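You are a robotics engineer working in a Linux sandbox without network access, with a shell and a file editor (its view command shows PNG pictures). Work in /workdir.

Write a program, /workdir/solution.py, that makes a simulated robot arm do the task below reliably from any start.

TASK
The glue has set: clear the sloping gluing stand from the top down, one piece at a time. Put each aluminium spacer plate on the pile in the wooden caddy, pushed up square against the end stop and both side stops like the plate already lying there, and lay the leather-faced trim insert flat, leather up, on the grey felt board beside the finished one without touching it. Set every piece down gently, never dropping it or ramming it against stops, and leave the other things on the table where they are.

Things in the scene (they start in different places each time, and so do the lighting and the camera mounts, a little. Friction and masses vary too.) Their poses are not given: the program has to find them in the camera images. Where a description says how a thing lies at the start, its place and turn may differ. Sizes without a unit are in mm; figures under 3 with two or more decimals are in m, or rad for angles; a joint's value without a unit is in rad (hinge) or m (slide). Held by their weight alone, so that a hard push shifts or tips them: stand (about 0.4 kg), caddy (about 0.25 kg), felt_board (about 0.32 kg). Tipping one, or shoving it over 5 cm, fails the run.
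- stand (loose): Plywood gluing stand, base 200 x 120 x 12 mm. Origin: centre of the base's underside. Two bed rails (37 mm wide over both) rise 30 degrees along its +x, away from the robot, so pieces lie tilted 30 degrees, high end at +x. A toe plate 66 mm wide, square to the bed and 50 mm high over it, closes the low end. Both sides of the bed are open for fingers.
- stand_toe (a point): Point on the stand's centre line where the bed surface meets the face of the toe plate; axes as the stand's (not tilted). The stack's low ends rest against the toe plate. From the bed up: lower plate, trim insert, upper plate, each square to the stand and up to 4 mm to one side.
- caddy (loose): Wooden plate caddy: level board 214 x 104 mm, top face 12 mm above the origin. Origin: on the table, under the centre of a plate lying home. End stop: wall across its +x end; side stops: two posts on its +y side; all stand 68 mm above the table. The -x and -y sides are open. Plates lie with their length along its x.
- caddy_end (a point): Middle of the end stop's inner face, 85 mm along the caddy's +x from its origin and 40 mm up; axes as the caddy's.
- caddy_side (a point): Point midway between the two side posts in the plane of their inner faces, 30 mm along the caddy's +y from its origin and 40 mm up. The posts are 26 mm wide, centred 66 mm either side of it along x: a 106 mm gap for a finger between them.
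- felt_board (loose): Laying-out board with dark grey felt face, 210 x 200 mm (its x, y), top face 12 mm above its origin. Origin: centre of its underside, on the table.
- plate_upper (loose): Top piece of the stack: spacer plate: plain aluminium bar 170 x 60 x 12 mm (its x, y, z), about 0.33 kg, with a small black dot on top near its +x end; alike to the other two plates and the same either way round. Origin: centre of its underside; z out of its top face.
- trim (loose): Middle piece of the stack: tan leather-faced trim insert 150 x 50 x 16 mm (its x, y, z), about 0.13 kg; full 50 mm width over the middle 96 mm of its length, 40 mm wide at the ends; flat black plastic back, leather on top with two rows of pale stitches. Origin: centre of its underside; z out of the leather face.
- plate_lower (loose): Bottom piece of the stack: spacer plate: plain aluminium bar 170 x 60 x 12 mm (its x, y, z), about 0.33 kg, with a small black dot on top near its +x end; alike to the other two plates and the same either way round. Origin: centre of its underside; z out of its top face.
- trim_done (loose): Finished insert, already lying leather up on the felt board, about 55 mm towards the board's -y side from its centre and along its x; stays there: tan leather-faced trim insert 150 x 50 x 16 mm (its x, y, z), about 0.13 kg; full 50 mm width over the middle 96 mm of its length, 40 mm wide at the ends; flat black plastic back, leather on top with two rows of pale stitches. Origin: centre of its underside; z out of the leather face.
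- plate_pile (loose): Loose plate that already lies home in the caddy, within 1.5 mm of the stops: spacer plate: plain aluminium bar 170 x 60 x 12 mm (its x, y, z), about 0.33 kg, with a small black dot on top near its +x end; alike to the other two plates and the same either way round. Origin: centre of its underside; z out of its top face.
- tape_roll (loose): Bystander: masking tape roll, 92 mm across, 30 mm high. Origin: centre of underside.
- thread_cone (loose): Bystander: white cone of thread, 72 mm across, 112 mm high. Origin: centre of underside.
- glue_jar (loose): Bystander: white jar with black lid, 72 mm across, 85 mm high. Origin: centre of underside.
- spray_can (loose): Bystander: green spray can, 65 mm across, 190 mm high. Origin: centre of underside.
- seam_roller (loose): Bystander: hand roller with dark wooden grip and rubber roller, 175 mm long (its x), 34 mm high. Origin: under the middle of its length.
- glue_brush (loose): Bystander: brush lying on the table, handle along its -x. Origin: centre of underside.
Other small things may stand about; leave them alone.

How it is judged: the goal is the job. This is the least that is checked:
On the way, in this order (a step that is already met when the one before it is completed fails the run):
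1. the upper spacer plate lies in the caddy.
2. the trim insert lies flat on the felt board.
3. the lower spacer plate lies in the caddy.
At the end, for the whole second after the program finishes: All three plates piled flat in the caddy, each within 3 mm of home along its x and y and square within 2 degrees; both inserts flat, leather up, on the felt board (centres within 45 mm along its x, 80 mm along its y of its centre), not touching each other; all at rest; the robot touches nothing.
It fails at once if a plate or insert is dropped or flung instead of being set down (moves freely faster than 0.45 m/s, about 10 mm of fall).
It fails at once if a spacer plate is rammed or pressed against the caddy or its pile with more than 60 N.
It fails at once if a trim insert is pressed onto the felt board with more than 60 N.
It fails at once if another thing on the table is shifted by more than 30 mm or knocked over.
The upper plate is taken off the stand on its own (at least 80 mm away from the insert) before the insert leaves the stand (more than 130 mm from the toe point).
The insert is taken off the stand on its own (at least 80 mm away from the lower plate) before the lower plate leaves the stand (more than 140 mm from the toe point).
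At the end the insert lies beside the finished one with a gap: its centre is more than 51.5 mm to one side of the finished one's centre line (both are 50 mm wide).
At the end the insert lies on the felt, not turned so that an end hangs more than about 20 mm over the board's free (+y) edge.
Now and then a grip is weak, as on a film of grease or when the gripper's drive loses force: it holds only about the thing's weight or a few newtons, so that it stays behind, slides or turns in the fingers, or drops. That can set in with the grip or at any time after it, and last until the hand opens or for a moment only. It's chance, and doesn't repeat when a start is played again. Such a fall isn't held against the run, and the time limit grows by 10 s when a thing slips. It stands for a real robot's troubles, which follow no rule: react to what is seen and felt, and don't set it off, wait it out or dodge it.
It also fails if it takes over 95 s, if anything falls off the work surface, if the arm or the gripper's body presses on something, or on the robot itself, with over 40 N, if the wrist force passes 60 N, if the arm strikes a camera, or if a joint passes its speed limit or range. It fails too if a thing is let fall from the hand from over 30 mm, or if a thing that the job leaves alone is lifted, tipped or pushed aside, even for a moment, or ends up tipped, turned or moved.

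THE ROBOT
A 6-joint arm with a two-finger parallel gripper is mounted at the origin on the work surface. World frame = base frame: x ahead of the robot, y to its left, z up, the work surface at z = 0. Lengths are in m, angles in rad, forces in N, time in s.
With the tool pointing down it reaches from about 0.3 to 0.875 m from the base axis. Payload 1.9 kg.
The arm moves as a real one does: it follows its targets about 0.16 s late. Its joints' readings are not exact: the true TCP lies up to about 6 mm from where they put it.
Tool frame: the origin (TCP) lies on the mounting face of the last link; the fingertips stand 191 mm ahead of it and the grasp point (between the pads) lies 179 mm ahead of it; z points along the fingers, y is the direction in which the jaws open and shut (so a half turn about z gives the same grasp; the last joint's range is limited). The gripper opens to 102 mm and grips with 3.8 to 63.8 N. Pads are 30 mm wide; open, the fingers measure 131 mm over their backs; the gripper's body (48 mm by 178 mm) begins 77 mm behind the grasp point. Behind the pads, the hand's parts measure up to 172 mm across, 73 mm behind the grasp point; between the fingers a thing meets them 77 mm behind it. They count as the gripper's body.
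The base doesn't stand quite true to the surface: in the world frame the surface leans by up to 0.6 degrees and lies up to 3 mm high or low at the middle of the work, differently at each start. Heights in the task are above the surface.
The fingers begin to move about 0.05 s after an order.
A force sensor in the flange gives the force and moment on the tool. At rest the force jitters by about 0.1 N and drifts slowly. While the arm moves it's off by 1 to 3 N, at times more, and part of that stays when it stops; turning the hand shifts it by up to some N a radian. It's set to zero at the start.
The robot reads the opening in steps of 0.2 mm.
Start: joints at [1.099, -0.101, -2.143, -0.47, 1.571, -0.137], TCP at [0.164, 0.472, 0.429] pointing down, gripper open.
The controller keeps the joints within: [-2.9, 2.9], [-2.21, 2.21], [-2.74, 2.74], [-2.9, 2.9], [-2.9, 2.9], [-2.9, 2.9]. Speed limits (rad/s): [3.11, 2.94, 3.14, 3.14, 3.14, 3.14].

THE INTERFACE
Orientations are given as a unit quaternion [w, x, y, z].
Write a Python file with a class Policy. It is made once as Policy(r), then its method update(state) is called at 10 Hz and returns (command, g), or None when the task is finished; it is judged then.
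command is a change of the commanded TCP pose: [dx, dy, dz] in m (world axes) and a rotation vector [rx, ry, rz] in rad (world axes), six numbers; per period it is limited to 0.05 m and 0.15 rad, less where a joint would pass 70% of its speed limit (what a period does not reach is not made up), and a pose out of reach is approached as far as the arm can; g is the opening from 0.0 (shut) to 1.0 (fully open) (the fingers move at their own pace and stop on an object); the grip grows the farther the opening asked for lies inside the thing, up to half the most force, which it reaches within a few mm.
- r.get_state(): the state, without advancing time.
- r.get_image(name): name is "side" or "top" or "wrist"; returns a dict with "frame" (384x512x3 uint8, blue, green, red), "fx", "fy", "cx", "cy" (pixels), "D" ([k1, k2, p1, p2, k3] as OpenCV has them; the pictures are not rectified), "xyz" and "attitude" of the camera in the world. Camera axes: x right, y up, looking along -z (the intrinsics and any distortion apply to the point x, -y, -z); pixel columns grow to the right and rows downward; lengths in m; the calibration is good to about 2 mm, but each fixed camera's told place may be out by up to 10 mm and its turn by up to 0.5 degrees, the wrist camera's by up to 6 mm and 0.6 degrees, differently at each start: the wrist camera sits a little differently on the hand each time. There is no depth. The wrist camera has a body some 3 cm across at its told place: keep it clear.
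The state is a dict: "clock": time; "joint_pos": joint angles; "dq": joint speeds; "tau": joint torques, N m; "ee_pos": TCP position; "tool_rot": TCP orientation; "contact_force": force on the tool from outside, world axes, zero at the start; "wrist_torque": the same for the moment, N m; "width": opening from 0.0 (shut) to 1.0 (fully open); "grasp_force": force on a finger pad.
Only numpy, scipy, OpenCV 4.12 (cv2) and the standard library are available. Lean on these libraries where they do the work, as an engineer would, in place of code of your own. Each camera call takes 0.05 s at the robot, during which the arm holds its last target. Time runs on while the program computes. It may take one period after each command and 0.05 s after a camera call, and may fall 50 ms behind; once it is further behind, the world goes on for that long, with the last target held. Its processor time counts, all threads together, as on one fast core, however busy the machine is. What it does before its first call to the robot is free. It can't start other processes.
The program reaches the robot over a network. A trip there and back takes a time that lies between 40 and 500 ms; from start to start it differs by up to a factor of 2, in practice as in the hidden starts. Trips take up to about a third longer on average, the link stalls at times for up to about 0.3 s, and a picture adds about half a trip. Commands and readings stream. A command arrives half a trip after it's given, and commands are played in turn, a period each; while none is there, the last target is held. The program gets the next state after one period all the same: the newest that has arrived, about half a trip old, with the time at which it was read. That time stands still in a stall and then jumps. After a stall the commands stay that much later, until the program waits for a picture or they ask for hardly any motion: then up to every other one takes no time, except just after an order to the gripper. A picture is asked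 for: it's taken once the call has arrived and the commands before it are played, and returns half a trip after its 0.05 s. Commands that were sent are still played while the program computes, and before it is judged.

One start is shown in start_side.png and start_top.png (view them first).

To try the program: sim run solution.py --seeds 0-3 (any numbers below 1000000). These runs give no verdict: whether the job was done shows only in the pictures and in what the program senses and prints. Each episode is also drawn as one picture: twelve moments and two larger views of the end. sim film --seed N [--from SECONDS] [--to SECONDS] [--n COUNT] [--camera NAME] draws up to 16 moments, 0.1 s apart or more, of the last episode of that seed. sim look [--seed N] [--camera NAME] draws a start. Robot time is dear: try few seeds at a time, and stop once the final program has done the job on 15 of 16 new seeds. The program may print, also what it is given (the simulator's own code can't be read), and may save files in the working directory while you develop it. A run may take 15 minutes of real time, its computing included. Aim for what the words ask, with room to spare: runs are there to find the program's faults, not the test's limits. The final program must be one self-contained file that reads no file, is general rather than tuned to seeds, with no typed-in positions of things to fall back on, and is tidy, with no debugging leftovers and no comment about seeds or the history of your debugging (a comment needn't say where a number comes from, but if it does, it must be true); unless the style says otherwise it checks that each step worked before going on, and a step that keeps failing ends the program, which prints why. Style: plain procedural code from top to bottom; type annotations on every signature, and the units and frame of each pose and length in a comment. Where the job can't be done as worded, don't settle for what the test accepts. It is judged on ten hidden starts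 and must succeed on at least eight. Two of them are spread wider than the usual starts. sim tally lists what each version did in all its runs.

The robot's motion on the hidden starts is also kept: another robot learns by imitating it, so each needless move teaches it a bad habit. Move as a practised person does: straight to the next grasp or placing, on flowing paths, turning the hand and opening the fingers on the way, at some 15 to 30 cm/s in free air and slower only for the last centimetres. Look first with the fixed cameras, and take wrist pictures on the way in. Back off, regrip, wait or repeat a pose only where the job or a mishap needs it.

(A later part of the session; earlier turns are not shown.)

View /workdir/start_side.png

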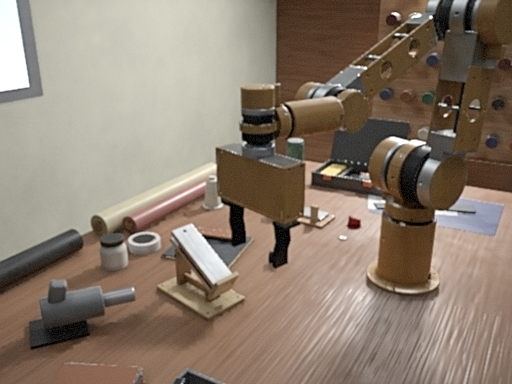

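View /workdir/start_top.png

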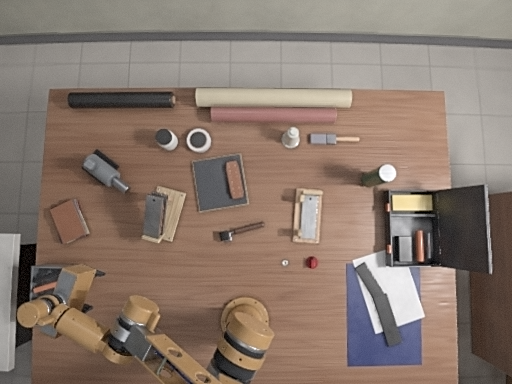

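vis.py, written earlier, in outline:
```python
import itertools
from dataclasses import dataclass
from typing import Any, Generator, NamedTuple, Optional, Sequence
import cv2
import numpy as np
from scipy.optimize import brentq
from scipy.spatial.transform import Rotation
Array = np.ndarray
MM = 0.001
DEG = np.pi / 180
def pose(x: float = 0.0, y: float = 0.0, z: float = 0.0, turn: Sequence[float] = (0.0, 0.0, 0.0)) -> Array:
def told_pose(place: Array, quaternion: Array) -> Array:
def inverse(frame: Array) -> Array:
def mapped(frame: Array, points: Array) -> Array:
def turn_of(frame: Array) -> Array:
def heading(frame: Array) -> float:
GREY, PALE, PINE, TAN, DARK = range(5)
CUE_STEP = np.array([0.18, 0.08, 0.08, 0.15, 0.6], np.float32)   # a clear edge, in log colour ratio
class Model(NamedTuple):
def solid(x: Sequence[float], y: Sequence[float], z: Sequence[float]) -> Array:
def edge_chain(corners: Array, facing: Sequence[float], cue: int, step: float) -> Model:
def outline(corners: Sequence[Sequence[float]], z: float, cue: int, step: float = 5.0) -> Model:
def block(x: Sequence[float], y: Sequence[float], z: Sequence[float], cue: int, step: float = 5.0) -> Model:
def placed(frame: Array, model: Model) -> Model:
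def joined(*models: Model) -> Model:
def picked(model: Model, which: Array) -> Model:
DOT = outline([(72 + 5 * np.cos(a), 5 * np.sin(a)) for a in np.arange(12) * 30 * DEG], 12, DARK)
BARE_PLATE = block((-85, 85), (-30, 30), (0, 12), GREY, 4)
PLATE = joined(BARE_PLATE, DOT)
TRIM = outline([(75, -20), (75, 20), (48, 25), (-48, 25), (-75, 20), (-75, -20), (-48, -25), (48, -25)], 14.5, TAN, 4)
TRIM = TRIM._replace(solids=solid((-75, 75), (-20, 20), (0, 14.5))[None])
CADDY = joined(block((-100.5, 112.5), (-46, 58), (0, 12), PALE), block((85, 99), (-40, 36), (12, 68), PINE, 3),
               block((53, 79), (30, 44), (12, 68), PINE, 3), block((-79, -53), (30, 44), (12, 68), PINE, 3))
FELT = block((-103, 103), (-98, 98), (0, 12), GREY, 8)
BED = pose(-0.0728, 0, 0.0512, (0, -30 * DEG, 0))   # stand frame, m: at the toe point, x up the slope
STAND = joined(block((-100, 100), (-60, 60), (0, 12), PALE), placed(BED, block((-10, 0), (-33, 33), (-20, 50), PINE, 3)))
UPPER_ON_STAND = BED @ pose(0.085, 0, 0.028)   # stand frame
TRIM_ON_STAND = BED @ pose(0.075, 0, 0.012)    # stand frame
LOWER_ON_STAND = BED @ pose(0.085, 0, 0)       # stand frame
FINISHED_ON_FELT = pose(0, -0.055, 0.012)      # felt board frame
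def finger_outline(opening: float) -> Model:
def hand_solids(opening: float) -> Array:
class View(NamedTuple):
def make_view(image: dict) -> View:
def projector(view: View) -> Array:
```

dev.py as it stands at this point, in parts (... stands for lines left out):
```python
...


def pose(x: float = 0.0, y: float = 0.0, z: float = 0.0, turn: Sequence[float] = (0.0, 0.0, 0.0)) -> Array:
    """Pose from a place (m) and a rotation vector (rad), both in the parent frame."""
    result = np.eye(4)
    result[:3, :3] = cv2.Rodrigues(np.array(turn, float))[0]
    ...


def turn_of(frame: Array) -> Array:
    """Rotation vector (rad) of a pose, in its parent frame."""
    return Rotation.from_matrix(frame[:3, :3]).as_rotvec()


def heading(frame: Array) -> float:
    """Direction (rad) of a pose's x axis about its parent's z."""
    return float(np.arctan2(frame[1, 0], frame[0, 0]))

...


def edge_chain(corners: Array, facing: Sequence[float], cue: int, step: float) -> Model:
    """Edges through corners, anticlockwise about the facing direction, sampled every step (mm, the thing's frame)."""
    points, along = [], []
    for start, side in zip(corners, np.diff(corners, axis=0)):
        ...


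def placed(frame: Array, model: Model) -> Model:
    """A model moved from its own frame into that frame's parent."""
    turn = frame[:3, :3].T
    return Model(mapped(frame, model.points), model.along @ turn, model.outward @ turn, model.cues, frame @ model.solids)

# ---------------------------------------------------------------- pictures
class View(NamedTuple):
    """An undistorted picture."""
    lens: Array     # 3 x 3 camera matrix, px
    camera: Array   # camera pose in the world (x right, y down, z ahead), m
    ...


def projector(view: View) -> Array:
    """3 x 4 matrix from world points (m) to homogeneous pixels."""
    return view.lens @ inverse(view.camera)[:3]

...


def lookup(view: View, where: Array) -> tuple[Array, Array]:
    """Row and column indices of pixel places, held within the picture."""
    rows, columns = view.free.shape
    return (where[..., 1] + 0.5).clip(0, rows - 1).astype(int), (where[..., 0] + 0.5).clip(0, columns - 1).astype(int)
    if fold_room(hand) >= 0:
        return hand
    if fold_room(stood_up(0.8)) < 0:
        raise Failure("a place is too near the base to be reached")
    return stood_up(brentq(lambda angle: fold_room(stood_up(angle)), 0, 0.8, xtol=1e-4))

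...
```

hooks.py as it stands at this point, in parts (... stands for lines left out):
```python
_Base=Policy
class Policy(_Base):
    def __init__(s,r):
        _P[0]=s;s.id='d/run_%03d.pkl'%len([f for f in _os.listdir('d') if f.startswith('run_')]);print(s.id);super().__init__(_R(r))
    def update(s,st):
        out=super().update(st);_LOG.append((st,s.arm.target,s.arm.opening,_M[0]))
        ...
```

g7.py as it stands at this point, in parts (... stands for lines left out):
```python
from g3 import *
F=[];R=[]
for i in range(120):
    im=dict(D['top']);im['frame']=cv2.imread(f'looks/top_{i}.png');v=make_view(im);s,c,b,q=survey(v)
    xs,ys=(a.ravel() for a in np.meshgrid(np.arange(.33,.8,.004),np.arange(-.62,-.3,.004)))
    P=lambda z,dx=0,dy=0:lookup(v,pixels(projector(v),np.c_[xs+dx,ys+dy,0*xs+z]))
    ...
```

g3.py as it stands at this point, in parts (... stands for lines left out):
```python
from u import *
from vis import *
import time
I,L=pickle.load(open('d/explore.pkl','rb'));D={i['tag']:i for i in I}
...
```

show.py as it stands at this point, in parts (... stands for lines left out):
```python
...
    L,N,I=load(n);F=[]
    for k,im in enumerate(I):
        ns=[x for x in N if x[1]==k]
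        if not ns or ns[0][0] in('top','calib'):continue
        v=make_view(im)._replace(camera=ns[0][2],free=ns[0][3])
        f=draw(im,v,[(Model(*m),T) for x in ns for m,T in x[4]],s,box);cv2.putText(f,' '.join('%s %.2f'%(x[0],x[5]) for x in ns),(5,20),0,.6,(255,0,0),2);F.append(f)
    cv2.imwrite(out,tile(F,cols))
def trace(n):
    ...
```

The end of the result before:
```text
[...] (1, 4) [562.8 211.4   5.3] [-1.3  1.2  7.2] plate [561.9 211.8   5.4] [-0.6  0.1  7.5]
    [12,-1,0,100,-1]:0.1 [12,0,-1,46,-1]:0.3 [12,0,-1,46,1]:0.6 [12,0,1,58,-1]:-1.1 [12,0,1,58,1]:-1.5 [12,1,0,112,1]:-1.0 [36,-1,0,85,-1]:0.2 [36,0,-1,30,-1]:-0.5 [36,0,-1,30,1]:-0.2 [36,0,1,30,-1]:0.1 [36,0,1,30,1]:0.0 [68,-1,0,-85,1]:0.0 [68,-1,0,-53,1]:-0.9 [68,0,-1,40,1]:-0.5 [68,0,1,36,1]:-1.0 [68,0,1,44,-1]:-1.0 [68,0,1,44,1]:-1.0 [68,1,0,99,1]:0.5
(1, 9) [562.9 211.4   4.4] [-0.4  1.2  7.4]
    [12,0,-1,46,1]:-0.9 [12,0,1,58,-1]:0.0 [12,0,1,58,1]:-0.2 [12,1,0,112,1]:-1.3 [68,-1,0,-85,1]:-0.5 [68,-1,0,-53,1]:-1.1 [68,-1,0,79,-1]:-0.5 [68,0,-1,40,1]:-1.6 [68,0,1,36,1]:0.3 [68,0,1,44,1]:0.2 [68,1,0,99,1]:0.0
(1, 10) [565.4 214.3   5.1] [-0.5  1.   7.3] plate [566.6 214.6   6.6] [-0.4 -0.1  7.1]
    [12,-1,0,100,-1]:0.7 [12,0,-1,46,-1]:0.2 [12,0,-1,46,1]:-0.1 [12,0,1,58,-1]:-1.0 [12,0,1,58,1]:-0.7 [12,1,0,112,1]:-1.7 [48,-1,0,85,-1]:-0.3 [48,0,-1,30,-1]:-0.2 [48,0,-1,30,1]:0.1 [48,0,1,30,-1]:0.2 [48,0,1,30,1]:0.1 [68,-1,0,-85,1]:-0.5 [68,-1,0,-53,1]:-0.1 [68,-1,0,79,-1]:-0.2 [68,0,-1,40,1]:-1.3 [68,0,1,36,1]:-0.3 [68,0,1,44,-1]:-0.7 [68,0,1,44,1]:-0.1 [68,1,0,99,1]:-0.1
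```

```bash
cd /workdir; cat > solution.py <<'E'
"""Clear a sloping gluing stand: the spacer plates go on the pile in the caddy, the trim insert on the felt board.

The top camera finds stand, caddy, felt board and spray can roughly. The wrist camera, placed on the hand by its
sight of the fingers, measures each piece and its destination on the way in. Stops and pile are found by feel.

A pose is a 4 x 4 matrix, lengths in m, that maps a thing's own frame into the frame named beside it.
"""
import itertools
from collections import deque
from dataclasses import dataclass, field
from typing import Any, Generator, NamedTuple, Optional, Sequence

import cv2
import numpy as np
from scipy.optimize import brentq
from scipy.spatial.transform import Rotation

Array = np.ndarray
Steps = Generator[Array, None, Any]   # yields one command each period, then returns its result
MM = 0.001            # m
DEG = np.pi / 180     # rad


class Failure(Exception):
    """The job cannot be carried on."""


class Mishap(Exception):
    """A grip or a placing went wrong and can be tried again."""


# ---------------------------------------------------------------------------------------------------- poses

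def pose(x: float = 0.0, y: float = 0.0, z: float = 0.0, turn: Sequence[float] = (0.0, 0.0, 0.0)) -> Array:
    """Pose from a place (m) and a rotation vector (rad), both in the parent frame."""
    result = np.eye(4)
    result[:3, :3] = cv2.Rodrigues(np.array(turn, float))[0]
    result[:3, 3] = x, y, z
    return result


def poses(places: Array, turns: Array) -> Array:
    """Stack of poses from rows of places (m) and rotation vectors (rad), all in one parent frame."""
    result = np.tile(np.eye(4), (len(places), 1, 1))
    result[:, :3, :3] = Rotation.from_rotvec(turns).as_matrix()
    result[:, :3, 3] = places
    return result


def told_pose(place: Array, quaternion: Array) -> Array:
    """World pose from a place (m) and a quaternion [w, x, y, z], as the robot gives them."""
    return pose(*place, Rotation.from_quat(quaternion, scalar_first=True).as_rotvec())


def inverse(frame: Array) -> Array:
    return np.linalg.inv(frame)


def mapped(frame: Array, points: Array) -> Array:
    """Points (m) given in a frame, in its parent frame."""
    return points @ frame[:3, :3].T + frame[:3, 3]


def turn_of(frame: Array) -> Array:
    """Rotation vector (rad) of a pose, in its parent frame."""
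    return Rotation.from_matrix(frame[:3, :3]).as_rotvec()


def heading(frame: Array) -> float:
    """Direction (rad) of a pose's x axis about its parent's z."""
    return float(np.arctan2(frame[1, 0], frame[0, 0]))


def level_gap(a: Array, b: Array) -> float:
    """Horizontal distance (m) between two world poses."""
    return float(np.linalg.norm(a[:2, 3] - b[:2, 3]))


def grid(*axes: Sequence[float]) -> Array:
    """Every combination of the values on some axes, one to a row."""
    return np.stack([axis.ravel() for axis in np.meshgrid(*axes)], axis=1)


def around(reach: float, step: float) -> Array:
    """Values from -reach to reach, about a step apart (any one unit)."""
    return np.linspace(-reach, reach, 2 * round(reach / step) + 1)


# ---------------------------------------------------------------------------------------------------- models

# Colour cues, each higher just inside an outline than just outside it. They are logarithms of colour ratios,
# which shadows hardly change, or of brightness.
GREY, PALE, PINE, TAN, DARK, LIGHT = range(6)
CUE_STEP = np.float32([0.18, 0.08, 0.08, 0.15, 0.6, 0.25])   # each cue's step across a clear edge


class Model(NamedTuple):
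    """A thing's edges and bulk, in its own frame."""
    points: Array    # (n, 3) along its edges, m
    along: Array     # (n, 3) unit vectors along the edges
    outward: Array   # (n, 3) unit vectors out of the faces that the edges bound
    cues: Array      # (n,) colour cue of each point
    solids: Array    # (k, 4, 4) boxes, as maps of the cube [-1, 1]^3, m


def solid(x: Sequence[float], y: Sequence[float], z: Sequence[float]) -> Array:
    """A box between pairs of bounds (mm, the thing's frame), as a map of the cube [-1, 1]^3 (m)."""
    bounds = np.array([x, y, z]) * MM
    return pose(*bounds.mean(axis=1)) @ np.diag([*np.ptp(bounds, axis=1) / 2, 1.0])


def edge_chain(corners: Array, facing: Sequence[float], cue: int, step: float) -> Model:
    """Edges through corners, anticlockwise about the facing direction, sampled every step (mm, the thing's frame)."""
    points, along = [], []
    for start, side in zip(corners, np.diff(corners, axis=0)):
        length = np.linalg.norm(side)
        count = max(1, round(length / step))
        points += [start + side * (k + 0.5) / count for k in range(count)]
        along += [side / length] * count
    outward = np.cross(along, facing)
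    outward /= np.linalg.norm(outward, axis=1, keepdims=True)
    return Model(np.array(points) * MM, np.array(along), outward, np.full(len(points), cue), np.empty((0, 4, 4)))


def outline(corners: Sequence[Sequence[float]], z: float, cue: int, step: float) -> Model:
    """Level anticlockwise polygon at height z, sampled every step (mm, the thing's frame)."""
    return edge_chain(np.array([(x, y, z) for x, y in (*corners, corners[0])], float), (0, 0, 1), cue, step)


def ring(x: float, radius: float, z: float, cue: int) -> Model:
    """Level circle about a point on the x axis, at height z (mm, the thing's frame)."""
    return outline([(x + radius * np.cos(a), radius * np.sin(a)) for a in np.arange(16) * np.pi / 8], z, cue, radius)


def block(x: Sequence[float], y: Sequence[float], z: Sequence[float], cue: int, step: float) -> Model:
    """A box between pairs of bounds, seen by its top face's outline, sampled every step (mm, the thing's frame)."""
    top = outline([(x[0], y[0]), (x[1], y[0]), (x[1], y[1]), (x[0], y[1])], z[1], cue, step)
    return top._replace(solids=solid(x, y, z)[None])


def placed(frame: Array, model: Model) -> Model:
    """A model moved from its own frame into that frame's parent."""
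    turn = frame[:3, :3].T
    return Model(mapped(frame, model.points), model.along @ turn, model.outward @ turn, model.cues,
                 frame @ model.solids)


def joined(*models: Model) -> Model:
    return Model(*(np.concatenate(parts) for parts in zip(*models)))


def picked(model: Model, which: Array) -> Model:
    """A model with some of its edge points only."""
    return Model(*(part[which] for part in model[:4]), model.solids)


def thinned(model: Model, count: int) -> Model:
    """A model with at most count edge points."""
    return picked(model, np.arange(0, len(model.points), 1 + len(model.points) // count))


# Sizes in mm, each in its thing's own frame. Those that the task does not state were measured in wrist pictures.
BARE_PLATE = block((-85, 85), (-30, 30), (0, 12), GREY, 4)
PLATE = joined(BARE_PLATE, ring(72, 4.6, 12, DARK))
TRIM = outline([(75, -20), (75, 20), (48, 25), (-48, 25), (-75, 20), (-75, -20), (-48, -25), (48, -25)], 14.5, TAN, 4)
TRIM = TRIM._replace(solids=np.array([solid((-75, 75), (-20, 20), (0, 14.5)), solid((-48, 48), (-25, 25), (0, 14.5))]))
CADDY = joined(block((-100.8, 111.7), (-45.9, 57.3), (0, 12), PALE, 5),
               block((85.4, 99), (-38.8, 35.8), (12, 68), PINE, 3),
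               block((53.6, 78.7), (30.3, 43.7), (12, 68), PINE, 3),
               block((-78.7, -53.6), (30.3, 43.7), (12, 68), PINE, 3))
FELT = block((-103, 103), (-98, 98), (0, 12), GREY, 8)
BED = pose(-0.0728, 0, 0.0512, (0, -30 * DEG, 0))   # stand frame, m: at the toe point, x up the slope
STAND = joined(block((-100, 100), (-60, 60), (0, 12), PALE, 5),
               placed(BED, block((-10, 0), (-33, 33), (-20, 50), PINE, 3)))
RAILS = BED @ solid((0, 185), (-18.5, 18.5), (-30, 0))   # stand frame, m
CAN = np.array([pose(turn=(0, 0, k * 45 * DEG)) @ solid((-37, 37), (-15, 15), (0, 196)) for k in range(4)])   # with margin
FINISHED_ON_FELT = pose(0, -0.055, 0.012)   # felt board frame, m


class Piece(NamedTuple):
    name: str
    model: Model
    width: float            # across the jaws, m
    on_stand: Array         # its pose at the start, stand frame, m
    pile: Optional[float]   # height of the pile that it goes on, caddy frame, m; None if it goes on the felt


PIECES = (Piece("upper plate", PLATE, 0.060, BED @ pose(0.085, 0, 0.028), 0.024),
          Piece("trim insert", TRIM, 0.050, BED @ pose(0.075, 0, 0.012), None),
          Piece("lower plate", PLATE, 0.060, BED @ pose(0.085, 0, 0.0), 0.036))

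# The hand frame lies between the fingertips: x towards the wrist camera, y along the jaws, z back up the fingers.
HAND = pose(z=0.191, turn=(np.pi, 0, 0))           # tool frame, m
BODY = solid((-24, 24), (-89, 89), (85, 191))      # hand frame, m: the gripper's body and finger slides
BODY_SEEN = solid((-24, 24), (-89, 89), (96, 131))   # hand frame, m: the part of it that hides the camera's view


def finger_outline(opening: float) -> Model:
    """Both fingers as the wrist camera sees them at an opening (m), in the hand frame."""
    # Corners in mm: across the pad, outwards from the pad's face, up from the fingertip.
    back = np.array([(15, 3, 0), (15, 9, 0), (15, 9, 29.4), (15, 15.9, 49.8)])
    pad = np.array([(-11.3, 0, 31), (-12.3, 0, 3.6), (13.5, 0.3, 1.7)])
    parts = []
    for side, chain in itertools.product((1, -1), (back, pad)):
        corners = (chain + (0, opening / MM / 2, 0)) * (1, side, 1)
        to_camera = np.array([84, 12, 172]) - corners.mean(axis=0)
        parts.append(edge_chain(corners[::side], to_camera, DARK, 1.5))
    return joined(*parts)


def finger_solids(opening: float) -> Array:
    """Boxes around the fingers at an opening (m), in the hand frame."""
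    pad = opening / MM / 2   # mm
    return np.array([solid((-15, 15), (side * (pad + near), side * (pad + far)), z) for side in (1, -1)
                     for near, far, z in ((0, 9, (0, 31)), (3, 16, (30, 83)), (3, 35, (76, 91)))])


# ---------------------------------------------------------------------------------------------------- vision

class View(NamedTuple):
    """An undistorted picture."""
    lens: Array     # 3 x 3 camera matrix, px
    camera: Array   # camera pose in the world (x right, y down, z ahead), m
    cues: Array     # (cue, row, column) colour cues, in units of a clear edge
    lab: Array      # (row, column, 3) CIE Lab colours
    free: Array     # (row, column) 1 where nothing is known to stand in front of the scene


def make_view(image: dict) -> View:
    lens = np.array([[image["fx"], 0, image["cx"]], [0, image["fy"], image["cy"]], [0, 0, 1]])
    frame = cv2.undistort(image["frame"], lens, np.asarray(image["D"]))
    smooth = cv2.GaussianBlur(frame.astype(np.float32), (0, 0), 0.6)
    blue, green, red = cv2.split(cv2.log(smooth + 10))
    cues = np.stack([blue - red, green - red, 2 * green - red - blue, red - green, -green, blue])
    free = np.zeros(frame.shape[:2], np.uint8)
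    free[6:-6, 6:-6] = 1
    camera = told_pose(image["xyz"], image["attitude"]) @ np.diag([1.0, -1.0, -1.0, 1.0])
    return View(lens, camera, cues / CUE_STEP[:, None, None], cv2.cvtColor(smooth / 255, cv2.COLOR_BGR2Lab), free)


def projector(view: View) -> Array:
    """3 x 4 matrix from world points (m) to homogeneous pixels."""
    return view.lens @ inverse(view.camera)[:3]


def pixels(matrix: Array, points: Array) -> Array:
    """Pixel places (column, row) of points (m) under a projection matrix, or under each of a stack of them."""
    rays = np.c_[points, np.ones(len(points))].astype(matrix.dtype) @ matrix.swapaxes(-1, -2)
    return rays[..., :2] / np.maximum(rays[..., 2:], 1e-3)


def lookup(view: View, where: Array) -> tuple[Array, Array]:
    """Row and column indices of pixel places, held within the picture."""
    rows, columns = view.free.shape
    return (where[..., 1] + 0.5).clip(0, rows - 1).astype(int), (where[..., 0] + 0.5).clip(0, columns - 1).astype(int)


def masked(view: View, solids: Array) -> View:
    """The view with the pixels behind some boxes (world, m) ruled out."""
    free = view.free.copy()
    for box in solids:
        corners = pixels(projector(view) @ box, grid((-1, 1), (-1, 1), (-1, 1)))
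        hull = cv2.convexHull(np.rint(corners).astype(np.int32))
        cv2.fillConvexPoly(free, hull, 0)
        cv2.polylines(free, [hull], True, 0, 5)
    return view._replace(free=free)


def unhidden(view: View, model: Model, frame: Array) -> Model:
    """The edges that a thing, at a world pose, shows to the camera."""
    eye = (inverse(frame) @ view.camera)[:3, 3]   # the thing's frame, m
    sight = eye - model.points
    # Wood looks alike on top and side, so its edges count only where the side is turned away.
    side_on = np.sum(sight * model.outward, axis=1) > 0.02 * np.linalg.norm(sight, axis=1)
    hidden = side_on & np.isin(model.cues, (PALE, PINE))
    probes = model.points + model.outward * MM + sight * 0.002
    for to_cube in inverse(model.solids):
        start = mapped(to_cube, probes)
        ray = mapped(to_cube, eye) - start + 1e-9
        enter, leave = (-np.sign(ray) - start) / ray, (np.sign(ray) - start) / ray
        hidden |= np.maximum(enter.max(axis=1), 0) < leave.min(axis=1)
    return picked(model, ~hidden)


def match(view: View, model: Model, frames: Array, band: float) -> Array:
    """For each world pose, how well (up to 1) the colours a band (m) inside and outside the outline fit."""
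    matrices = (projector(view) @ frames).astype(np.float32)
    inside, outside = (lookup(view, pixels(matrices, model.points + side * model.outward)) for side in (-band, band))
    free = view.free[inside] * view.free[outside]
    contrast = np.tanh(view.cues[(model.cues, *inside)] - view.cues[(model.cues, *outside)])
    return (contrast * free).sum(axis=1) / np.maximum(free.sum(axis=1), 0.4 * len(model.points))


def search(view: View, model: Model, guess: Array, reach: float, swing: float, step: float, band: float) -> Array:
    """Best matching world pose within a reach (m) and swing (rad) of a guess, in its x-y plane, on a grid (m)."""
    rows = grid(around(reach, step), around(reach, step), [0], [0], [0], around(swing, step / 0.07))
    frames = guess @ poses(rows[:, :3], rows[:, 3:])
    return frames[np.argmax(match(view, thinned(unhidden(view, model, guess), 150), frames, band))]


def find_edges(view: View, model: Model, frame: Array, reach: float, by_cue: bool) -> tuple[Array, Array, Array]:
    """For each point of a model at a world pose: the picture's edge within a reach (px), its normal and weight."""
    matrix = projector(view) @ frame
    centres = pixels(matrix, model.points)
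    tangents = pixels(matrix, model.points + model.along * MM) - centres
    normals = tangents[:, ::-1] * (1, -1) / np.linalg.norm(tangents, axis=1, keepdims=True)
    outward = pixels(matrix, model.points + model.outward * MM) - centres
    normals *= np.sign(np.sum(normals * outward, axis=1, keepdims=True))
    offsets = around(reach + 1, 0.5)   # px
    lines = centres[:, None] + normals[:, None] * offsets[:, None]
    if by_cue:   # tells the right edge from its neighbours
        lines[..., 1] += view.free.shape[0] * model.cues[:, None]
        profile = cv2.remap(view.cues.reshape(-1, view.free.shape[1]), np.float32(lines), None, cv2.INTER_LINEAR)
        slope = 3 * (profile[:, :-2] - profile[:, 2:])
    else:   # sharper, as it includes brightness
        profile = cv2.remap(view.lab, np.float32(lines), None, cv2.INTER_LINEAR) * (1, 1.5, 1.5)
        slope = np.linalg.norm(profile[:, :-2] - profile[:, 2:], axis=2) / 5
    inner = slope[:, 1:-1]
    peaks = np.where((inner >= slope[:, :-2]) & (inner >= slope[:, 2:]), inner, 0.0).clip(0)
    best = np.argmax(peaks * np.exp(-0.5 * (offsets[2:-2] / reach) ** 2), axis=1)
    index = np.arange(len(best))
    before, peak, after = slope[index, best], peaks[index, best], slope[index, best + 2]
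    offset = offsets[best + 2] + 0.25 * ((after - before) / np.maximum(2 * peak - before - after, 1e-6)).clip(-1, 1)
    edges = centres + normals * offset[:, None]
    return edges, normals, ((peak - 0.2) / 0.6).clip(0, 1) * view.free[lookup(view, edges)]


def fit(view: View, model: Model, guess: Array, doubt: Sequence[float]) -> tuple[Array, float]:
    """World pose that lays a model on the picture's edges, and the share of edges found, lengthwise or crosswise,
    whichever is less. doubt is the guess's likely error in its own frame: x, y, z in mm, turns about them in degrees."""
    stiffness = 1 / (np.array(doubt) * np.repeat([MM, DEG], 3))
    frame, seen = guess, unhidden(view, model, guess)
    for reach, by_cue, noise in ((7, True, 2), (5, True, 1.2), (3, True, 0.7), (1.5, False, 0.4), (1.5, False, 0.3)):
        edges, normals, weights = find_edges(view, seen, frame, reach, by_cue)
        matrix = projector(view) @ frame
        centres = pixels(matrix, seen.points)
        gaps = misses = np.sum((edges - centres) * normals, axis=1)   # px
        nudged = pixels(matrix @ poses(np.eye(6)[:, :3] * 1e-4, np.eye(6)[:, 3:] * 1e-4), seen.points)
        slopes = np.sum((nudged - centres) * normals, axis=2).T / 1e-4
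        back = inverse(frame) @ guess
        pull = np.r_[back[:3, 3], turn_of(back)] * stiffness
        for _ in range(6):   # least squares, reweighted so that stray edges lose their say
            say = 0.35 * weights / np.hypot(noise, misses)
            change = np.linalg.lstsq(np.r_[slopes * say[:, None], np.diag(stiffness)], np.r_[gaps * say, pull])[0]
            misses = gaps - slopes @ change
        frame = frame @ pose(*change[:3], change[3:])
    found, in_sight = (weights > 0.2) & (np.abs(misses) < 1.0), view.free[lookup(view, edges)] > 0
    lengthwise = np.abs(seen.along[:, 0]) > 0.7
    return frame, float(min(found[group].sum() / max(in_sight[group].sum(), 10) for group in (lengthwise, ~lengthwise)))


def best_apart(frames: Array, scores: Array, gap: float, count: int) -> list[Array]:
    """The best scoring world poses that lie at least a gap (m) from each other."""
    scores, best = scores.copy(), []
    for _ in range(count):
        best.append(frames[np.argmax(scores)])
        scores[np.linalg.norm(frames[:, :2, 3] - best[-1][:2, 3], axis=1) < gap] = -np.inf
    return best


def find_fixtures(view: View) -> tuple[Array, Array, Array]:
    """World poses of stand, caddy and felt board, from the top camera's picture."""
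    # Each with a point (m, its own frame) in the middle of a grey face: only places that look grey there are tried.
    layouts = ((joined(STAND, placed(PIECES[0].on_stand, BARE_PLATE)), (PIECES[0].on_stand @ pose(z=0.012))[:3, 3]),
               (joined(CADDY, placed(pose(z=0.012), BARE_PLATE)), (0, 0, 0.024)),
               (joined(FELT, placed(FINISHED_ON_FELT, TRIM)), (0, 0.01, 0.012)))
    places = grid(np.arange(0.26, 0.86, 0.012), around(0.66, 0.012), [0])   # world, m: the table within reach
    table = np.median(view.cues[GREY][lookup(view, pixels(projector(view), places))])
    greyness = cv2.erode(view.cues[GREY], np.ones((7, 7), np.uint8))
    turns = grid([0], [0], around(56 * DEG, 8 * DEG))
    choices = []
    for model, middle in layouts:
        grey = places[greyness[lookup(view, pixels(projector(view), places + middle))] > 0.7 * table]
        if len(grey) == 0:
            raise Failure("the top camera shows nothing grey on the table")
        frames = poses(np.repeat(grey, len(turns), axis=0), np.tile(turns, (len(grey), 1)))
        rough = best_apart(frames, match(view, thinned(model, 60), frames, 0.012), 0.08, 3)
        fine = [search(view, model, frame, 0.012, 7 * DEG, 0.003, 0.007) for frame in rough]
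        choices.append([(match(view, unhidden(view, model, frame), frame[None], 0.007)[0], frame) for frame in fine])
    trios = [trio for trio in itertools.product(*choices)
             if all(level_gap(a[1], b[1]) > 0.1 for a, b in itertools.combinations(trio, 2))]
    best = max(trios, key=lambda trio: sum(score for score, _ in trio), default=None)
    if best is None or min(score for score, _ in best) < 0.3:
        raise Failure("stand, caddy and felt board are not all to be seen")
    return best[0][1], best[1][1], best[2][1]


def find_can(view: View) -> Array:
    """World pose of the spray can, the only thing tall enough to meet the gripper's body, from the top camera."""
    places = grid(np.arange(0.26, 0.86, 0.005), around(0.7, 0.005), [0])   # world, m
    green = np.minimum(view.cues[PINE] + 0.5 * view.cues[PALE], (62 - view.lab[..., 0]) / 10)
    body = np.mean([np.tanh(green[lookup(view, pixels(projector(view), places + (0, 0, z)))])
                    for z in (0.0, 0.025, 0.05, 0.075)], axis=0)
    likely = np.argsort(body)[-600:]
    frames = poses(places[likely], 0 * places[likely])
    return frames[np.argmax(body[likely] + match(view, ring(0, 32.5, 190, LIGHT), frames, 0.007))]


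def find_strays(view: View, piece: Piece, spot: Array) -> list[tuple[float, Array]]:
    """World poses, with their shares of edges found, that may be those of a piece that fell near a spot (world, m)."""
    return []


# ---------------------------------------------------------------------------------------------------- arm

FULL_OPENING = 0.102   # m
PERIOD = 0.1           # s
FAST, BRISK, NEAR, SLOW = 0.27, 0.18, 0.08, 0.03   # fingertip speeds, m/s
TURN_RATE = 0.7        # rad/s


@dataclass
class Arm:
    robot: Any
    state: dict
    target: Array                      # commanded hand pose, world, m
    opening: float = FULL_OPENING      # commanded gap between the pads, m
    holding: Optional[float] = None    # width of the piece in the fingers, m
    forces: deque = field(default_factory=lambda: deque(maxlen=3))   # latest wrist forces, world, N
    told_mount: Optional[Array] = None   # wrist camera as the robot tells it, hand frame, m
    true_mount: Optional[Array] = None   # wrist camera as its sight of the fingers puts it, hand frame, m


def hand_pose(state: dict) -> Array:
    """World pose (m) of the hand, by the joints' readings."""
    return told_pose(state["ee_pos"], state["tool_rot"]) @ HAND


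def fold_room(hand: Array) -> float:
    """How far (m) the fourth joint stays outside the elbow's tightest fold, with the hand at a world pose."""
    up = hand[:3, 2]
    # Link sizes in m, fitted to the joints' readings: fingertips to fifth joint 0.240, the arm's sideways offset
    # 0.068, fifth to fourth joint 0.211, shoulder height 0.287. Folded, the fourth joint is 0.143 from the shoulder.
    wrist = hand[:3, 3] + 0.240 * up
    azimuth = np.arctan2(wrist[1], wrist[0]) - np.arcsin(0.068 / max(np.hypot(*wrist[:2]), 0.1))
    outward = np.array([np.cos(azimuth), np.sin(azimuth), 0])
    lean = np.arctan2(-up @ outward, up[2])
    return float(np.hypot(max(wrist @ outward - 0.211 * np.cos(lean), 0), wrist[2] - 0.211 * np.sin(lean) - 0.287)) - 0.15


def reachable(hand: Array) -> Array:
    """A world hand pose, leant outwards about the fingertips as far as the elbow's tightest fold needs."""
    across = np.array([-hand[1, 3], hand[0, 3], 0]) / np.hypot(*hand[:2, 3])

    def leant(angle: float) -> Array:
        return pose(*hand[:3, 3], across * angle) @ pose(turn=turn_of(hand))

    if fold_room(hand) >= 0:
        return hand
    if fold_room(leant(0.8)) < 0:
        raise Failure("a place is too near the base to be reached")
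    return leant(brentq(lambda angle: fold_room(leant(angle)), 0, 0.8, xtol=1e-4))


def polar(hand: Array) -> Array:
    """A world hand pose as radius (m), azimuth (rad), height (m), and yaw, pitch and roll (rad)."""
    azimuth = np.arctan2(hand[1, 3], hand[0, 3])
    angles = Rotation.from_matrix((pose(turn=(0, 0, -azimuth)) @ hand)[:3, :3]).as_euler("ZYX")
    return np.r_[np.hypot(*hand[:2, 3]), azimuth, hand[2, 3], angles + (azimuth, 0, 0)]


def from_polar(knot: Array) -> Array:
    """The world hand pose (m) that polar() gives this row for."""
    radius, azimuth, height = knot[:3]
    turn = Rotation.from_euler("ZYX", knot[3:]).as_rotvec()
    return pose(radius * np.cos(azimuth), radius * np.sin(azimuth), height, turn)


def on_the_way(start: Array, end: Array, distance: float, height: float) -> Array:
    """World hand pose a horizontal distance (m) along the way between two others, at least at a height (m)."""
    knot = polar(start) + min(distance / max(level_gap(start, end), MM), 0.5) * (polar(end) - polar(start))
    knot[2] = max(knot[2], height)
    return from_polar(knot)


def path(start: Array, legs: Sequence[tuple[Array, float]]) -> list[Array]:
    """World hand poses, one a period, along legs of (world pose, speed in m/s) that curve around the base,
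    with the corners, the start and the stop rounded off."""
    knots = np.array([polar(start), *(polar(reachable(hand)) for hand, _ in legs)])
    steps = np.diff(knots, axis=0)
    steps[:, 1] *= (knots[1:, 0] + knots[:-1, 0]) / 2
    spans = np.maximum(np.linalg.norm(steps[:, :3], axis=1) / [speed for _, speed in legs],
                       np.linalg.norm(steps[:, 3:], axis=1) / TURN_RATE)   # s
    times = np.r_[0, np.cumsum(spans + 1e-6)]
    window, half = np.hanning(13)[1:-1], 0.2   # the smoothing window and half its length, s
    moments = np.linspace(-0.6 * half, times[-1] + half, int(np.ceil((times[-1] + 1.6 * half) / PERIOD)) + 1)[1:]
    spread = moments[:, None] + np.linspace(-half, half, len(window))
    smooth = np.stack([np.interp(spread, times, column) @ window / window.sum() for column in knots.T], axis=1)
    return [from_polar(knot) for knot in smooth]


def step(arm: Arm, hand: Array) -> Steps:
    """Command a world hand pose (m) for one period, minding that a piece in the fingers is still there."""
    if arm.holding is not None and arm.state["width"] * FULL_OPENING < arm.holding - 4 * MM:
        arm.holding = None
        raise Mishap("it slipped out of the fingers")
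    before, after = arm.target @ inverse(HAND), hand @ inverse(HAND)
    arm.target = hand
    yield np.r_[after[:3, 3] - before[:3, 3], turn_of(after @ inverse(before))]
    arm.forces.append(np.array(arm.state["contact_force"]))


def move(arm: Arm, *legs: tuple[Array, float], guard: float = np.inf) -> Steps:
    """Follow legs of (world hand pose, speed in m/s); give up if the wrist force changes by more than guard (N)."""
    rest = np.array(arm.state["contact_force"])
    for hand in path(arm.target, legs):
        if np.linalg.norm(arm.state["contact_force"] - rest) > guard:
            yield from step(arm, hand_pose(arm.state) @ pose(z=0.005))
            raise Mishap("something was in the way")
        yield from step(arm, reachable(hand))


def feel(arm: Arm, directions: Array, gap: float, overtravel: float, touch: float) -> Steps:
    """Close a gap (m) along each of some world directions, ever slower, until it pushes back with a touch (N) or
    an overtravel (m) is used up. Returns whether every direction was felt."""
    rest = np.mean(arm.forces, axis=0)
    gaps, felt, clock = np.full(len(directions), gap), np.zeros(len(directions), bool), -1.0
    for _ in range(40):
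        felt |= directions @ (rest - arm.state["contact_force"]) > touch
        if felt.all():
            break
        fresh, clock = arm.state["clock"] > clock, arm.state["clock"]   # no news comes while the link stalls
        strides = np.maximum(0.35 * gaps, 0.35 * MM) * (~felt & (gaps > -overtravel) & fresh)
        gaps -= strides
        yield from step(arm, pose(*strides @ directions) @ arm.target)
        if (felt | (gaps <= -overtravel)).all():
            overtravel_spent = True
            break
    return bool(felt.all())


def close_fingers(arm: Arm, width: float) -> Steps:
    """Grip a piece of a width (m) and check that it is held firmly."""
    arm.opening = width - 0.012
    for _ in range(16):
        yield from step(arm, arm.target)
        if arm.state["grasp_force"] > 20 and abs(arm.state["width"] * FULL_OPENING - width) < 3 * MM:
            arm.holding = width
            return
    raise Mishap("the fingers got no firm hold")


def open_fingers(arm: Arm, opening: float) -> Steps:
    """Open to a gap (m) and wait until the fingers have let go."""
    arm.holding, arm.opening = None, opening
    for _ in range(20):
        yield from step(arm, arm.target)
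        if arm.state["grasp_force"] < 1 and arm.state["width"] * FULL_OPENING > opening - 0.017:
            return
    raise Failure("the fingers do not open")


def calibrate_camera(arm: Arm) -> None:
    """Find where the wrist camera sits on the resting hand from its picture of the fingers."""
    view, hand = make_view(arm.robot.get_image("wrist")), hand_pose(arm.state)
    fingers = finger_outline(arm.state["width"] * FULL_OPENING)
    seen, share = fit(view, fingers, search(view, fingers, hand, 0.012, 0, MM, 1.5 * MM), (5, 5, 5, 0.01, 0.01, 0.01))
    if share < 0.4:
        raise Failure("the wrist camera does not show the fingers")
    arm.told_mount, arm.true_mount = inverse(hand) @ view.camera, inverse(seen) @ view.camera


def wrist_view(arm: Arm) -> tuple[View, Array]:
    """A wrist picture with the gripper ruled out, and the world pose (m) of the hand when it was taken."""
    view = make_view(arm.robot.get_image("wrist"))
    arm.state = arm.robot.get_state()
    hand = view.camera @ inverse(arm.told_mount)
    gripper = np.array([BODY_SEEN, *finger_solids(arm.state["width"] * FULL_OPENING)])
    return masked(view._replace(camera=hand @ arm.true_mount), hand @ gripper), hand


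# ---------------------------------------------------------------------------------------------------- the job

TIP_HEIGHT = 0.003      # m, fingertips above the underside of a gripped piece, clear of what it lies on
TRAVEL_HEIGHT = 0.15    # m above the table: over everything but the spray can and the top of the stand
HIGH_HEIGHT = 0.21      # m above the table: over those too
GOOD_FIT = 0.45         # least share of a thing's edges that shows that it is there
TRIES = 5               # for each piece


@dataclass
class Scene:
    """World poses (m), as last seen."""
    stand: Array
    caddy: Array
    felt: Array
    finished: Array
    can: Array


def home_of(scene: Scene, piece: Piece) -> Array:
    """World pose (m) at which a piece is to lie."""
    if piece.pile is not None:
        return scene.caddy @ pose(z=piece.pile)
    x, y = (inverse(scene.felt) @ scene.finished)[:2, 3]   # felt board frame, m
    return scene.felt @ pose(np.clip(x, -0.015, 0.015), np.clip(y + 0.080, 0.0, 0.070), 0.012)


def other_pieces(scene: Scene, piece: Piece) -> list[tuple[Model, Array]]:
    """Models and world poses (m) of the plates and inserts other than the one being moved."""
    turn = [other.name for other in PIECES].index(piece.name)
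    return [(PLATE, scene.caddy @ pose(z=0.012)), (TRIM, scene.finished),
            *((other.model, home_of(scene, other)) for other in PIECES[:turn]),
            *((other.model, scene.stand @ other.on_stand) for other in PIECES[turn + 1:])]


def clearance(hand: Array, opening: float, obstacles: Array) -> float:
    """Least distance (m) from the gripper, at a world hand pose and an opening (m), to some boxes (world)."""
    lattice = grid(around(1, 0.5), around(1, 0.25), around(1, 0.5))
    points = np.concatenate([mapped(hand @ box, lattice) for box in (BODY, *finger_solids(opening))])
    return min(np.linalg.norm((np.abs(mapped(inverse(box), points)) - 1).clip(0) * np.linalg.norm(box[:3, :3], axis=0),
                              axis=1).min() for box in obstacles)


def choose_grip(scene: Scene, piece: Piece, lying: Array) -> tuple[Array, float]:
    """Hand pose (m, the piece's frame) and opening (m) for a piece lying at a world pose: square on its middle,
    unless the gripper would then touch something, here or at the piece's home."""
    obstacles = np.concatenate([scene.stand @ STAND.solids, [scene.stand @ RAILS], scene.caddy @ CADDY.solids,
                                scene.felt @ FELT.solids, scene.can @ CAN,
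                                *(frame @ model.solids for model, frame in other_pieces(scene, piece))])
    options = []
    for spare, lean, shift in sorted(itertools.product((0.028, 0.012), (0, -8 * DEG, 8 * DEG), around(0.03, 0.01)),
                                     key=lambda option: abs(option[2]) + 0.1 * abs(option[1]) - option[0] / 2):
        grip = inverse(lying) @ reachable(lying @ pose(shift, 0, TIP_HEIGHT, (0, lean, 0)))
        grip[2, 3] += 0.013 * abs(grip[2, 0])   # the lower corners of leaning fingertips keep their height
        room = min(clearance(lying @ grip, piece.width + spare, obstacles),
                   clearance(home_of(scene, piece) @ grip, piece.width + 0.02, obstacles))
        if room > 2 * MM:
            return grip, piece.width + spare
        options.append((room, grip, piece.width + spare))
    return max(options, key=lambda option: option[0])[1:]


def survey(arm: Arm) -> Scene:
    """Look at the table with the top camera and at the fingers with the wrist camera."""
    view = make_view(arm.robot.get_image("top"))
    stand, caddy, felt = find_fixtures(view)
    scene = Scene(stand, caddy, felt, felt @ FINISHED_ON_FELT, find_can(view))
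    calibrate_camera(arm)
    return scene


def look_on_stand(arm: Arm, scene: Scene, piece: Piece, first: bool) -> Steps:
    """Go to the stand and measure the topmost piece. Returns its world pose (m), or None if it is not in its place."""
    look = scene.stand @ BED @ pose(0.078, 0, 0.11)
    arm.opening = piece.width + 0.028
    rise = [] if first else [(on_the_way(arm.target, look, 0.03, TRAVEL_HEIGHT), FAST)]
    yield from move(arm, *rise, (look, FAST))
    view, _ = wrist_view(arm)
    # The piece may lie a little to one side, so only its ends help to place the stand.
    stacked = placed(piece.on_stand, piece.model)
    guess = search(view, joined(STAND, stacked), scene.stand, 0.033 if first else 0.012, 6 * DEG, 0.003, 0.003)
    ends = picked(stacked, (np.abs(stacked.along[:, 1]) > 0.99) & (stacked.cues != DARK))
    stand, share = fit(view, joined(STAND, ends), guess, (5, 5, 5, 0.7, 0.7, 3))
    if share < GOOD_FIT:
        raise Failure("the wrist camera does not find the stand")
    if first:   # the top camera's error is much the same for everything on the table
        shift = pose(*stand[:3, 3] - scene.stand[:3, 3])
        scene.caddy, scene.felt, scene.finished, scene.can = shift @ [scene.caddy, scene.felt, scene.finished, scene.can]
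    scene.stand = stand
    guess = search(view, piece.model, stand @ piece.on_stand, 0.009, 3 * DEG, MM, 2 * MM)
    lying, share = fit(view, piece.model, guess, (3, 3, 1, 0.3, 0.3, 2))
    return lying if share >= GOOD_FIT else None


def pick_and_carry(arm: Arm, scene: Scene, piece: Piece, lying: Array) -> Steps:
    """Grip a piece lying at a world pose (m) and bring it over its home. Returns the grip (m, the piece's frame)."""
    grip, arm.opening = choose_grip(scene, piece, lying)
    above = pose(*lying[:3, 2] * 0.02) @ lying @ grip
    yield from move(arm, (above, BRISK), (lying @ grip, 0.05), guard=12)
    yield from close_fingers(arm, piece.width)
    # Plates are held a little towards the stops: the camera then sees none of the pile, whose edges are alike.
    hover = home_of(scene, piece) @ pose(0.001, 0.002, 0.095 - (piece.pile or 0.024)) @ grip
    on_bed = inverse(scene.stand @ BED) @ lying
    if abs(on_bed[1, 3]) < 0.04 and abs(on_bed[0, 3] - 0.08) < 0.06 and on_bed[2, 3] > -0.01:
        clear = lying @ pose(0.008, 0, max(0.085 - on_bed[2, 3], 0.03)) @ grip   # over the toe plate
        lift, height = [(lying @ pose(0.002, 0, 0.008) @ grip, NEAR), (clear, BRISK)], TRAVEL_HEIGHT
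    else:
        height = HIGH_HEIGHT if level_gap(lying, hover) > 0.05 else hover[2, 3]
        clear = pose(z=max(height - lying[2, 3], 0.03)) @ lying @ grip
        lift = [(pose(z=0.01) @ arm.target, NEAR), (clear, BRISK)]
    yield from move(arm, *lift, (on_the_way(hover, clear, 0.04, height), FAST), (hover, BRISK))
    return grip


def measure_held(view: View, piece: Piece, expected: Array) -> Array:
    """World pose (m) of the piece in the fingers, which can only have slid or turned in the plane of the pads."""
    rows = grid(around(0.04, 0.002), [0], np.arange(-0.008, 0.003, 0.002), [0], around(24 * DEG, 3 * DEG), [0])
    frames = expected @ poses(rows[:, :3], rows[:, 3:])
    held, share = fit(view, piece.model, expected, (2, 0.25, 1.5, 0.1, 0.7, 0.5))
    if share < 0.7:
        guess = frames[np.argmax(match(view, piece.model, frames, 2 * MM))]
        slid, slid_share = fit(view, piece.model, guess, (3, 0.25, 3, 0.1, 3, 0.5))
        if slid_share > share + 0.1:
            held, share = slid, slid_share
    if share < GOOD_FIT:
        raise Failure(f"cannot make out how the {piece.name} sits in the fingers")
    return held


def measure_home(view: View, scene: Scene, piece: Piece, pile: float) -> None:
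    """Bring the pose of the caddy, with a pile of a height (m) in it, or of the felt board up to date."""
    def measured(model: Model, old: Array, name: str) -> Array:
        guess = search(view, model, old, 0.021, 7 * DEG, 0.003, 0.003)
        new, share = fit(view, model, guess, (5, 5, 4, 0.3, 0.3, 3))
        if share < GOOD_FIT:
            raise Failure(f"the wrist camera does not find the {name}")
        return new

    if piece.pile is not None:
        filled = CADDY._replace(solids=np.array([*CADDY.solids, solid((-85, 85), (-30, 30), (12, pile / MM))]))
        scene.caddy = measured(filled, scene.caddy, "caddy")
    else:
        on_felt = inverse(scene.felt) @ scene.finished
        scene.felt = measured(FELT, scene.felt, "felt board")
        scene.finished = search(view, TRIM, scene.felt @ on_felt, 0.02, 10 * DEG, 0.002, 0.003)


def set_down(arm: Arm, scene: Scene, piece: Piece, grip: Array) -> Steps:
    """From over its home, lower a piece held by a grip (m, its frame) into place and let go."""
    view, hand = wrist_view(arm)
    yield from step(arm, arm.target)
    held = measure_held(view, piece, hand @ inverse(grip))
    grip = inverse(held) @ hand
    measure_home(masked(view, held @ piece.model.solids), scene, piece, piece.pile or 0.0)
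    home = home_of(scene, piece)
    gap = 0.0 if piece.pile is None else 0.003   # m short of the stops, in the caddy's x and y
    hover = 0.004                                # m over the pile or the felt
    yield from move(arm, (home @ pose(-2 * gap, -2 * gap, 0.078 - (piece.pile or 0.024)) @ grip, NEAR),
                    (home @ pose(-1.5 * gap, -1.5 * gap, 0.013) @ grip, BRISK),
                    (home @ pose(-gap, -gap, hover) @ grip, SLOW), guard=10)
    if piece.pile is not None:
        yield from feel(arm, home[:3, :2].T, gap, 0.003, 1.1)
    if not (yield from feel(arm, -home[:3, 2:3].T, hover, 0.007, 2.0)):
        raise Mishap("nothing was felt under it")
    yield from open_fingers(arm, piece.width + 0.02)


def check_placing(arm: Arm, scene: Scene, piece: Piece) -> Steps:
    """Rise from a piece just let go and look at it. Returns its world pose (m), or None if it is not seen there."""
    yield from move(arm, (pose(z=0.015) @ arm.target, NEAR), (pose(z=0.07) @ arm.target, BRISK))
    view, _ = wrist_view(arm)
    measure_home(view, scene, piece, (piece.pile or 0.0) + 0.012)
    guess = search(view, piece.model, home_of(scene, piece), 0.009, 4 * DEG, MM, 2 * MM)
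    lying, share = fit(view, piece.model, guess, (3, 3, 1.5, 0.3, 0.5, 2))
    return lying if share >= GOOD_FIT else None


def is_home(scene: Scene, piece: Piece, lying: Array) -> bool:
    """Whether a piece at a world pose (m) lies as it should, either way round."""
    off = inverse(home_of(scene, piece)) @ lying
    reach, swing = (0.012, 6 * DEG) if piece.pile is None else (0.002, 1.3 * DEG)
    return bool(np.abs(off[:2, 3]).max() < reach and abs(off[1, 0]) < swing
                and abs(off[2, 3]) < 0.005 and off[2, 2] > np.cos(3 * DEG))


def find_again(arm: Arm, scene: Scene, piece: Piece, was: Optional[Array]) -> Steps:
    raise Failure("lost")
    yield


def job(arm: Arm) -> Steps:
    scene = survey(arm)
    for piece in PIECES:
        lying = yield from look_on_stand(arm, scene, piece, piece is PIECES[0])
        for _ in range(TRIES):
            if lying is None:
                lying = yield from find_again(arm, scene, piece, None)
            try:
                grip = yield from pick_and_carry(arm, scene, piece, lying)
                yield from set_down(arm, scene, piece, grip)
                lying = yield from check_placing(arm, scene, piece)
            except Mishap as mishap:
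                print(f"{piece.name}: {mishap}")
                lying = yield from find_again(arm, scene, piece, lying)
            if lying is not None and is_home(scene, piece, lying):
                break
        else:
            raise Failure(f"the {piece.name} is not in its place after {TRIES} tries")
    print("done")


class Policy:
    def __init__(self, r: Any) -> None:
        state = r.get_state()
        self.arm = Arm(r, state, hand_pose(state))
        self.steps = job(self.arm)

    def update(self, state: dict) -> Optional[tuple[Array, float]]:
        self.arm.state = state
        try:
            return next(self.steps), self.arm.opening / FULL_OPENING
        except Failure as failure:
            print(f"stopped: {failure}")
        except StopIteration:
            pass
        return None
E
cat > hooks.py <<'E'

import pickle as _pk, os as _os, sys as _sys
np.set_printoptions(precision=1,suppress=True,linewidth=200)
_LOG=[];_NOTES=[];_IMS=[];_P=[None];_M=[None];_TXT=[]
def _say(*a): print('%.1f'%_P[0].arm.state['clock'],*a)
_fit=fit
def fit(view,model,guess,doubt):
    T,q=_fit(view,model,guess,doubt);tag=_sys._getframe(1).f_code.co_name
    _NOTES.append((tag,len(_IMS)-1,view.camera,view.free,[(tuple(model),T)],q));return T,q
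_mh=measure_held
def measure_held(view,piece,expected):
    n=len(_NOTES);T=_mh(view,piece,expected);E=inverse(expected)@T;_say('held',E[:3,3]*1e3,turn_of(E)/DEG);return T
_ih=is_home
def is_home(scene,piece,lying):
    E=inverse(home_of(scene,piece))@lying;ok=_ih(scene,piece,lying);_say('LIES',piece.name,E[:3,3]*1e3,turn_of(E)/DEG,ok);return ok
_feel=feel
def feel(arm,d,gap,*a):
    T=arm.target;M=pose(*gap*d.sum(0))@T;_M[0]=M if _M[0] is None else _M[0];t=arm.state['clock'];f=np.mean(arm.forces,0)
    ok=yield from _feel(arm,d,gap,*a)
    _say('feel',ok,'cmd',d@(arm.target-M)[:3,3]*1e3,'meas',d@(hand_pose(arm.state)-M)[:3,3]*1e3,'F',arm.state['contact_force']-f,'%.1fs'%(arm.state['clock']-t));return ok
_of=open_fingers
def open_fingers(*a):
    yield from _of(*a);_M[0]=None
_cg=choose_grip
def choose_grip(scene,piece,lying):
    g,o=_cg(scene,piece,lying);_SC.append((dict(scene.__dict__),piece.name,lying,len(_IMS)))
    if abs(g[0,3])>1e-4 or abs(g[2,0])>1e-3 or o<piece.width+.02:_say('grip',g[:3,3]*1e3,turn_of(g)/DEG,o)
    return g,o
_SC=[]
class _R:
    def __init__(s,r): s.r=r
    def get_state(s): return s.r.get_state()
    def get_image(s,n):
        im=s.r.get_image(n);_IMS.append(im);return im
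_Base=Policy
class Policy(_Base):
    def __init__(s,r):
        _P[0]=s;n=0
        while True:
            try: s.id='d/run_%03d.pkl'%n;open(s.id,'x').close();break
            except FileExistsError: n+=1
        print(s.id);super().__init__(_R(r));s.k=0
    def update(s,st):
        out=super().update(st);_LOG.append((st,s.arm.target,s.arm.opening,_M[0]))
        if out is None or len(_IMS)>s.k and _os.path.exists('d/safe'):
            s.k=len(_IMS);_pk.dump((_LOG,_NOTES,_IMS),open(s.id,'wb'));_pk.dump((_SC,s.arm.told_mount,s.arm.true_mount),open(s.id+'.sc','wb'))
        if out is None: print('shares',' '.join('%s:%.2f'%(n[0][-5:],n[5]) for n in _NOTES))
        return out
E
sed -i 's/^from vis import \*/from solution import */' g3.py; sed -i "s/if not ns or ns\[0\]\[0\] in('top','calib'):continue/if not ns or k<2:continue/; s/'%s %.2f'%(x\[0\],x\[5\])/'%s %.2f'%(x[0][-5:],x[5])/" show.py
cat > g7.py <<'E'
from g3 import *
F=[]
for i in range(120):
    im=dict(D['top']);im['frame']=cv2.imread(f'looks/top_{i}.png');v=make_view(im);c=find_can(v);find_fixtures(v)
    f=draw(im,v,[(ring(0,32,0,DARK),c),(ring(0,32,190,DARK),c)],1,(310,130,450,260));F.append(f)
    if c[1,3]>-.4:print(i,c[:2,3])
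cv2.imwrite('m.png',tile(F,12))
E
python3 g7.py; cat solution.py hooks.py > dev.py; sim run dev.py --seeds 1-4
```

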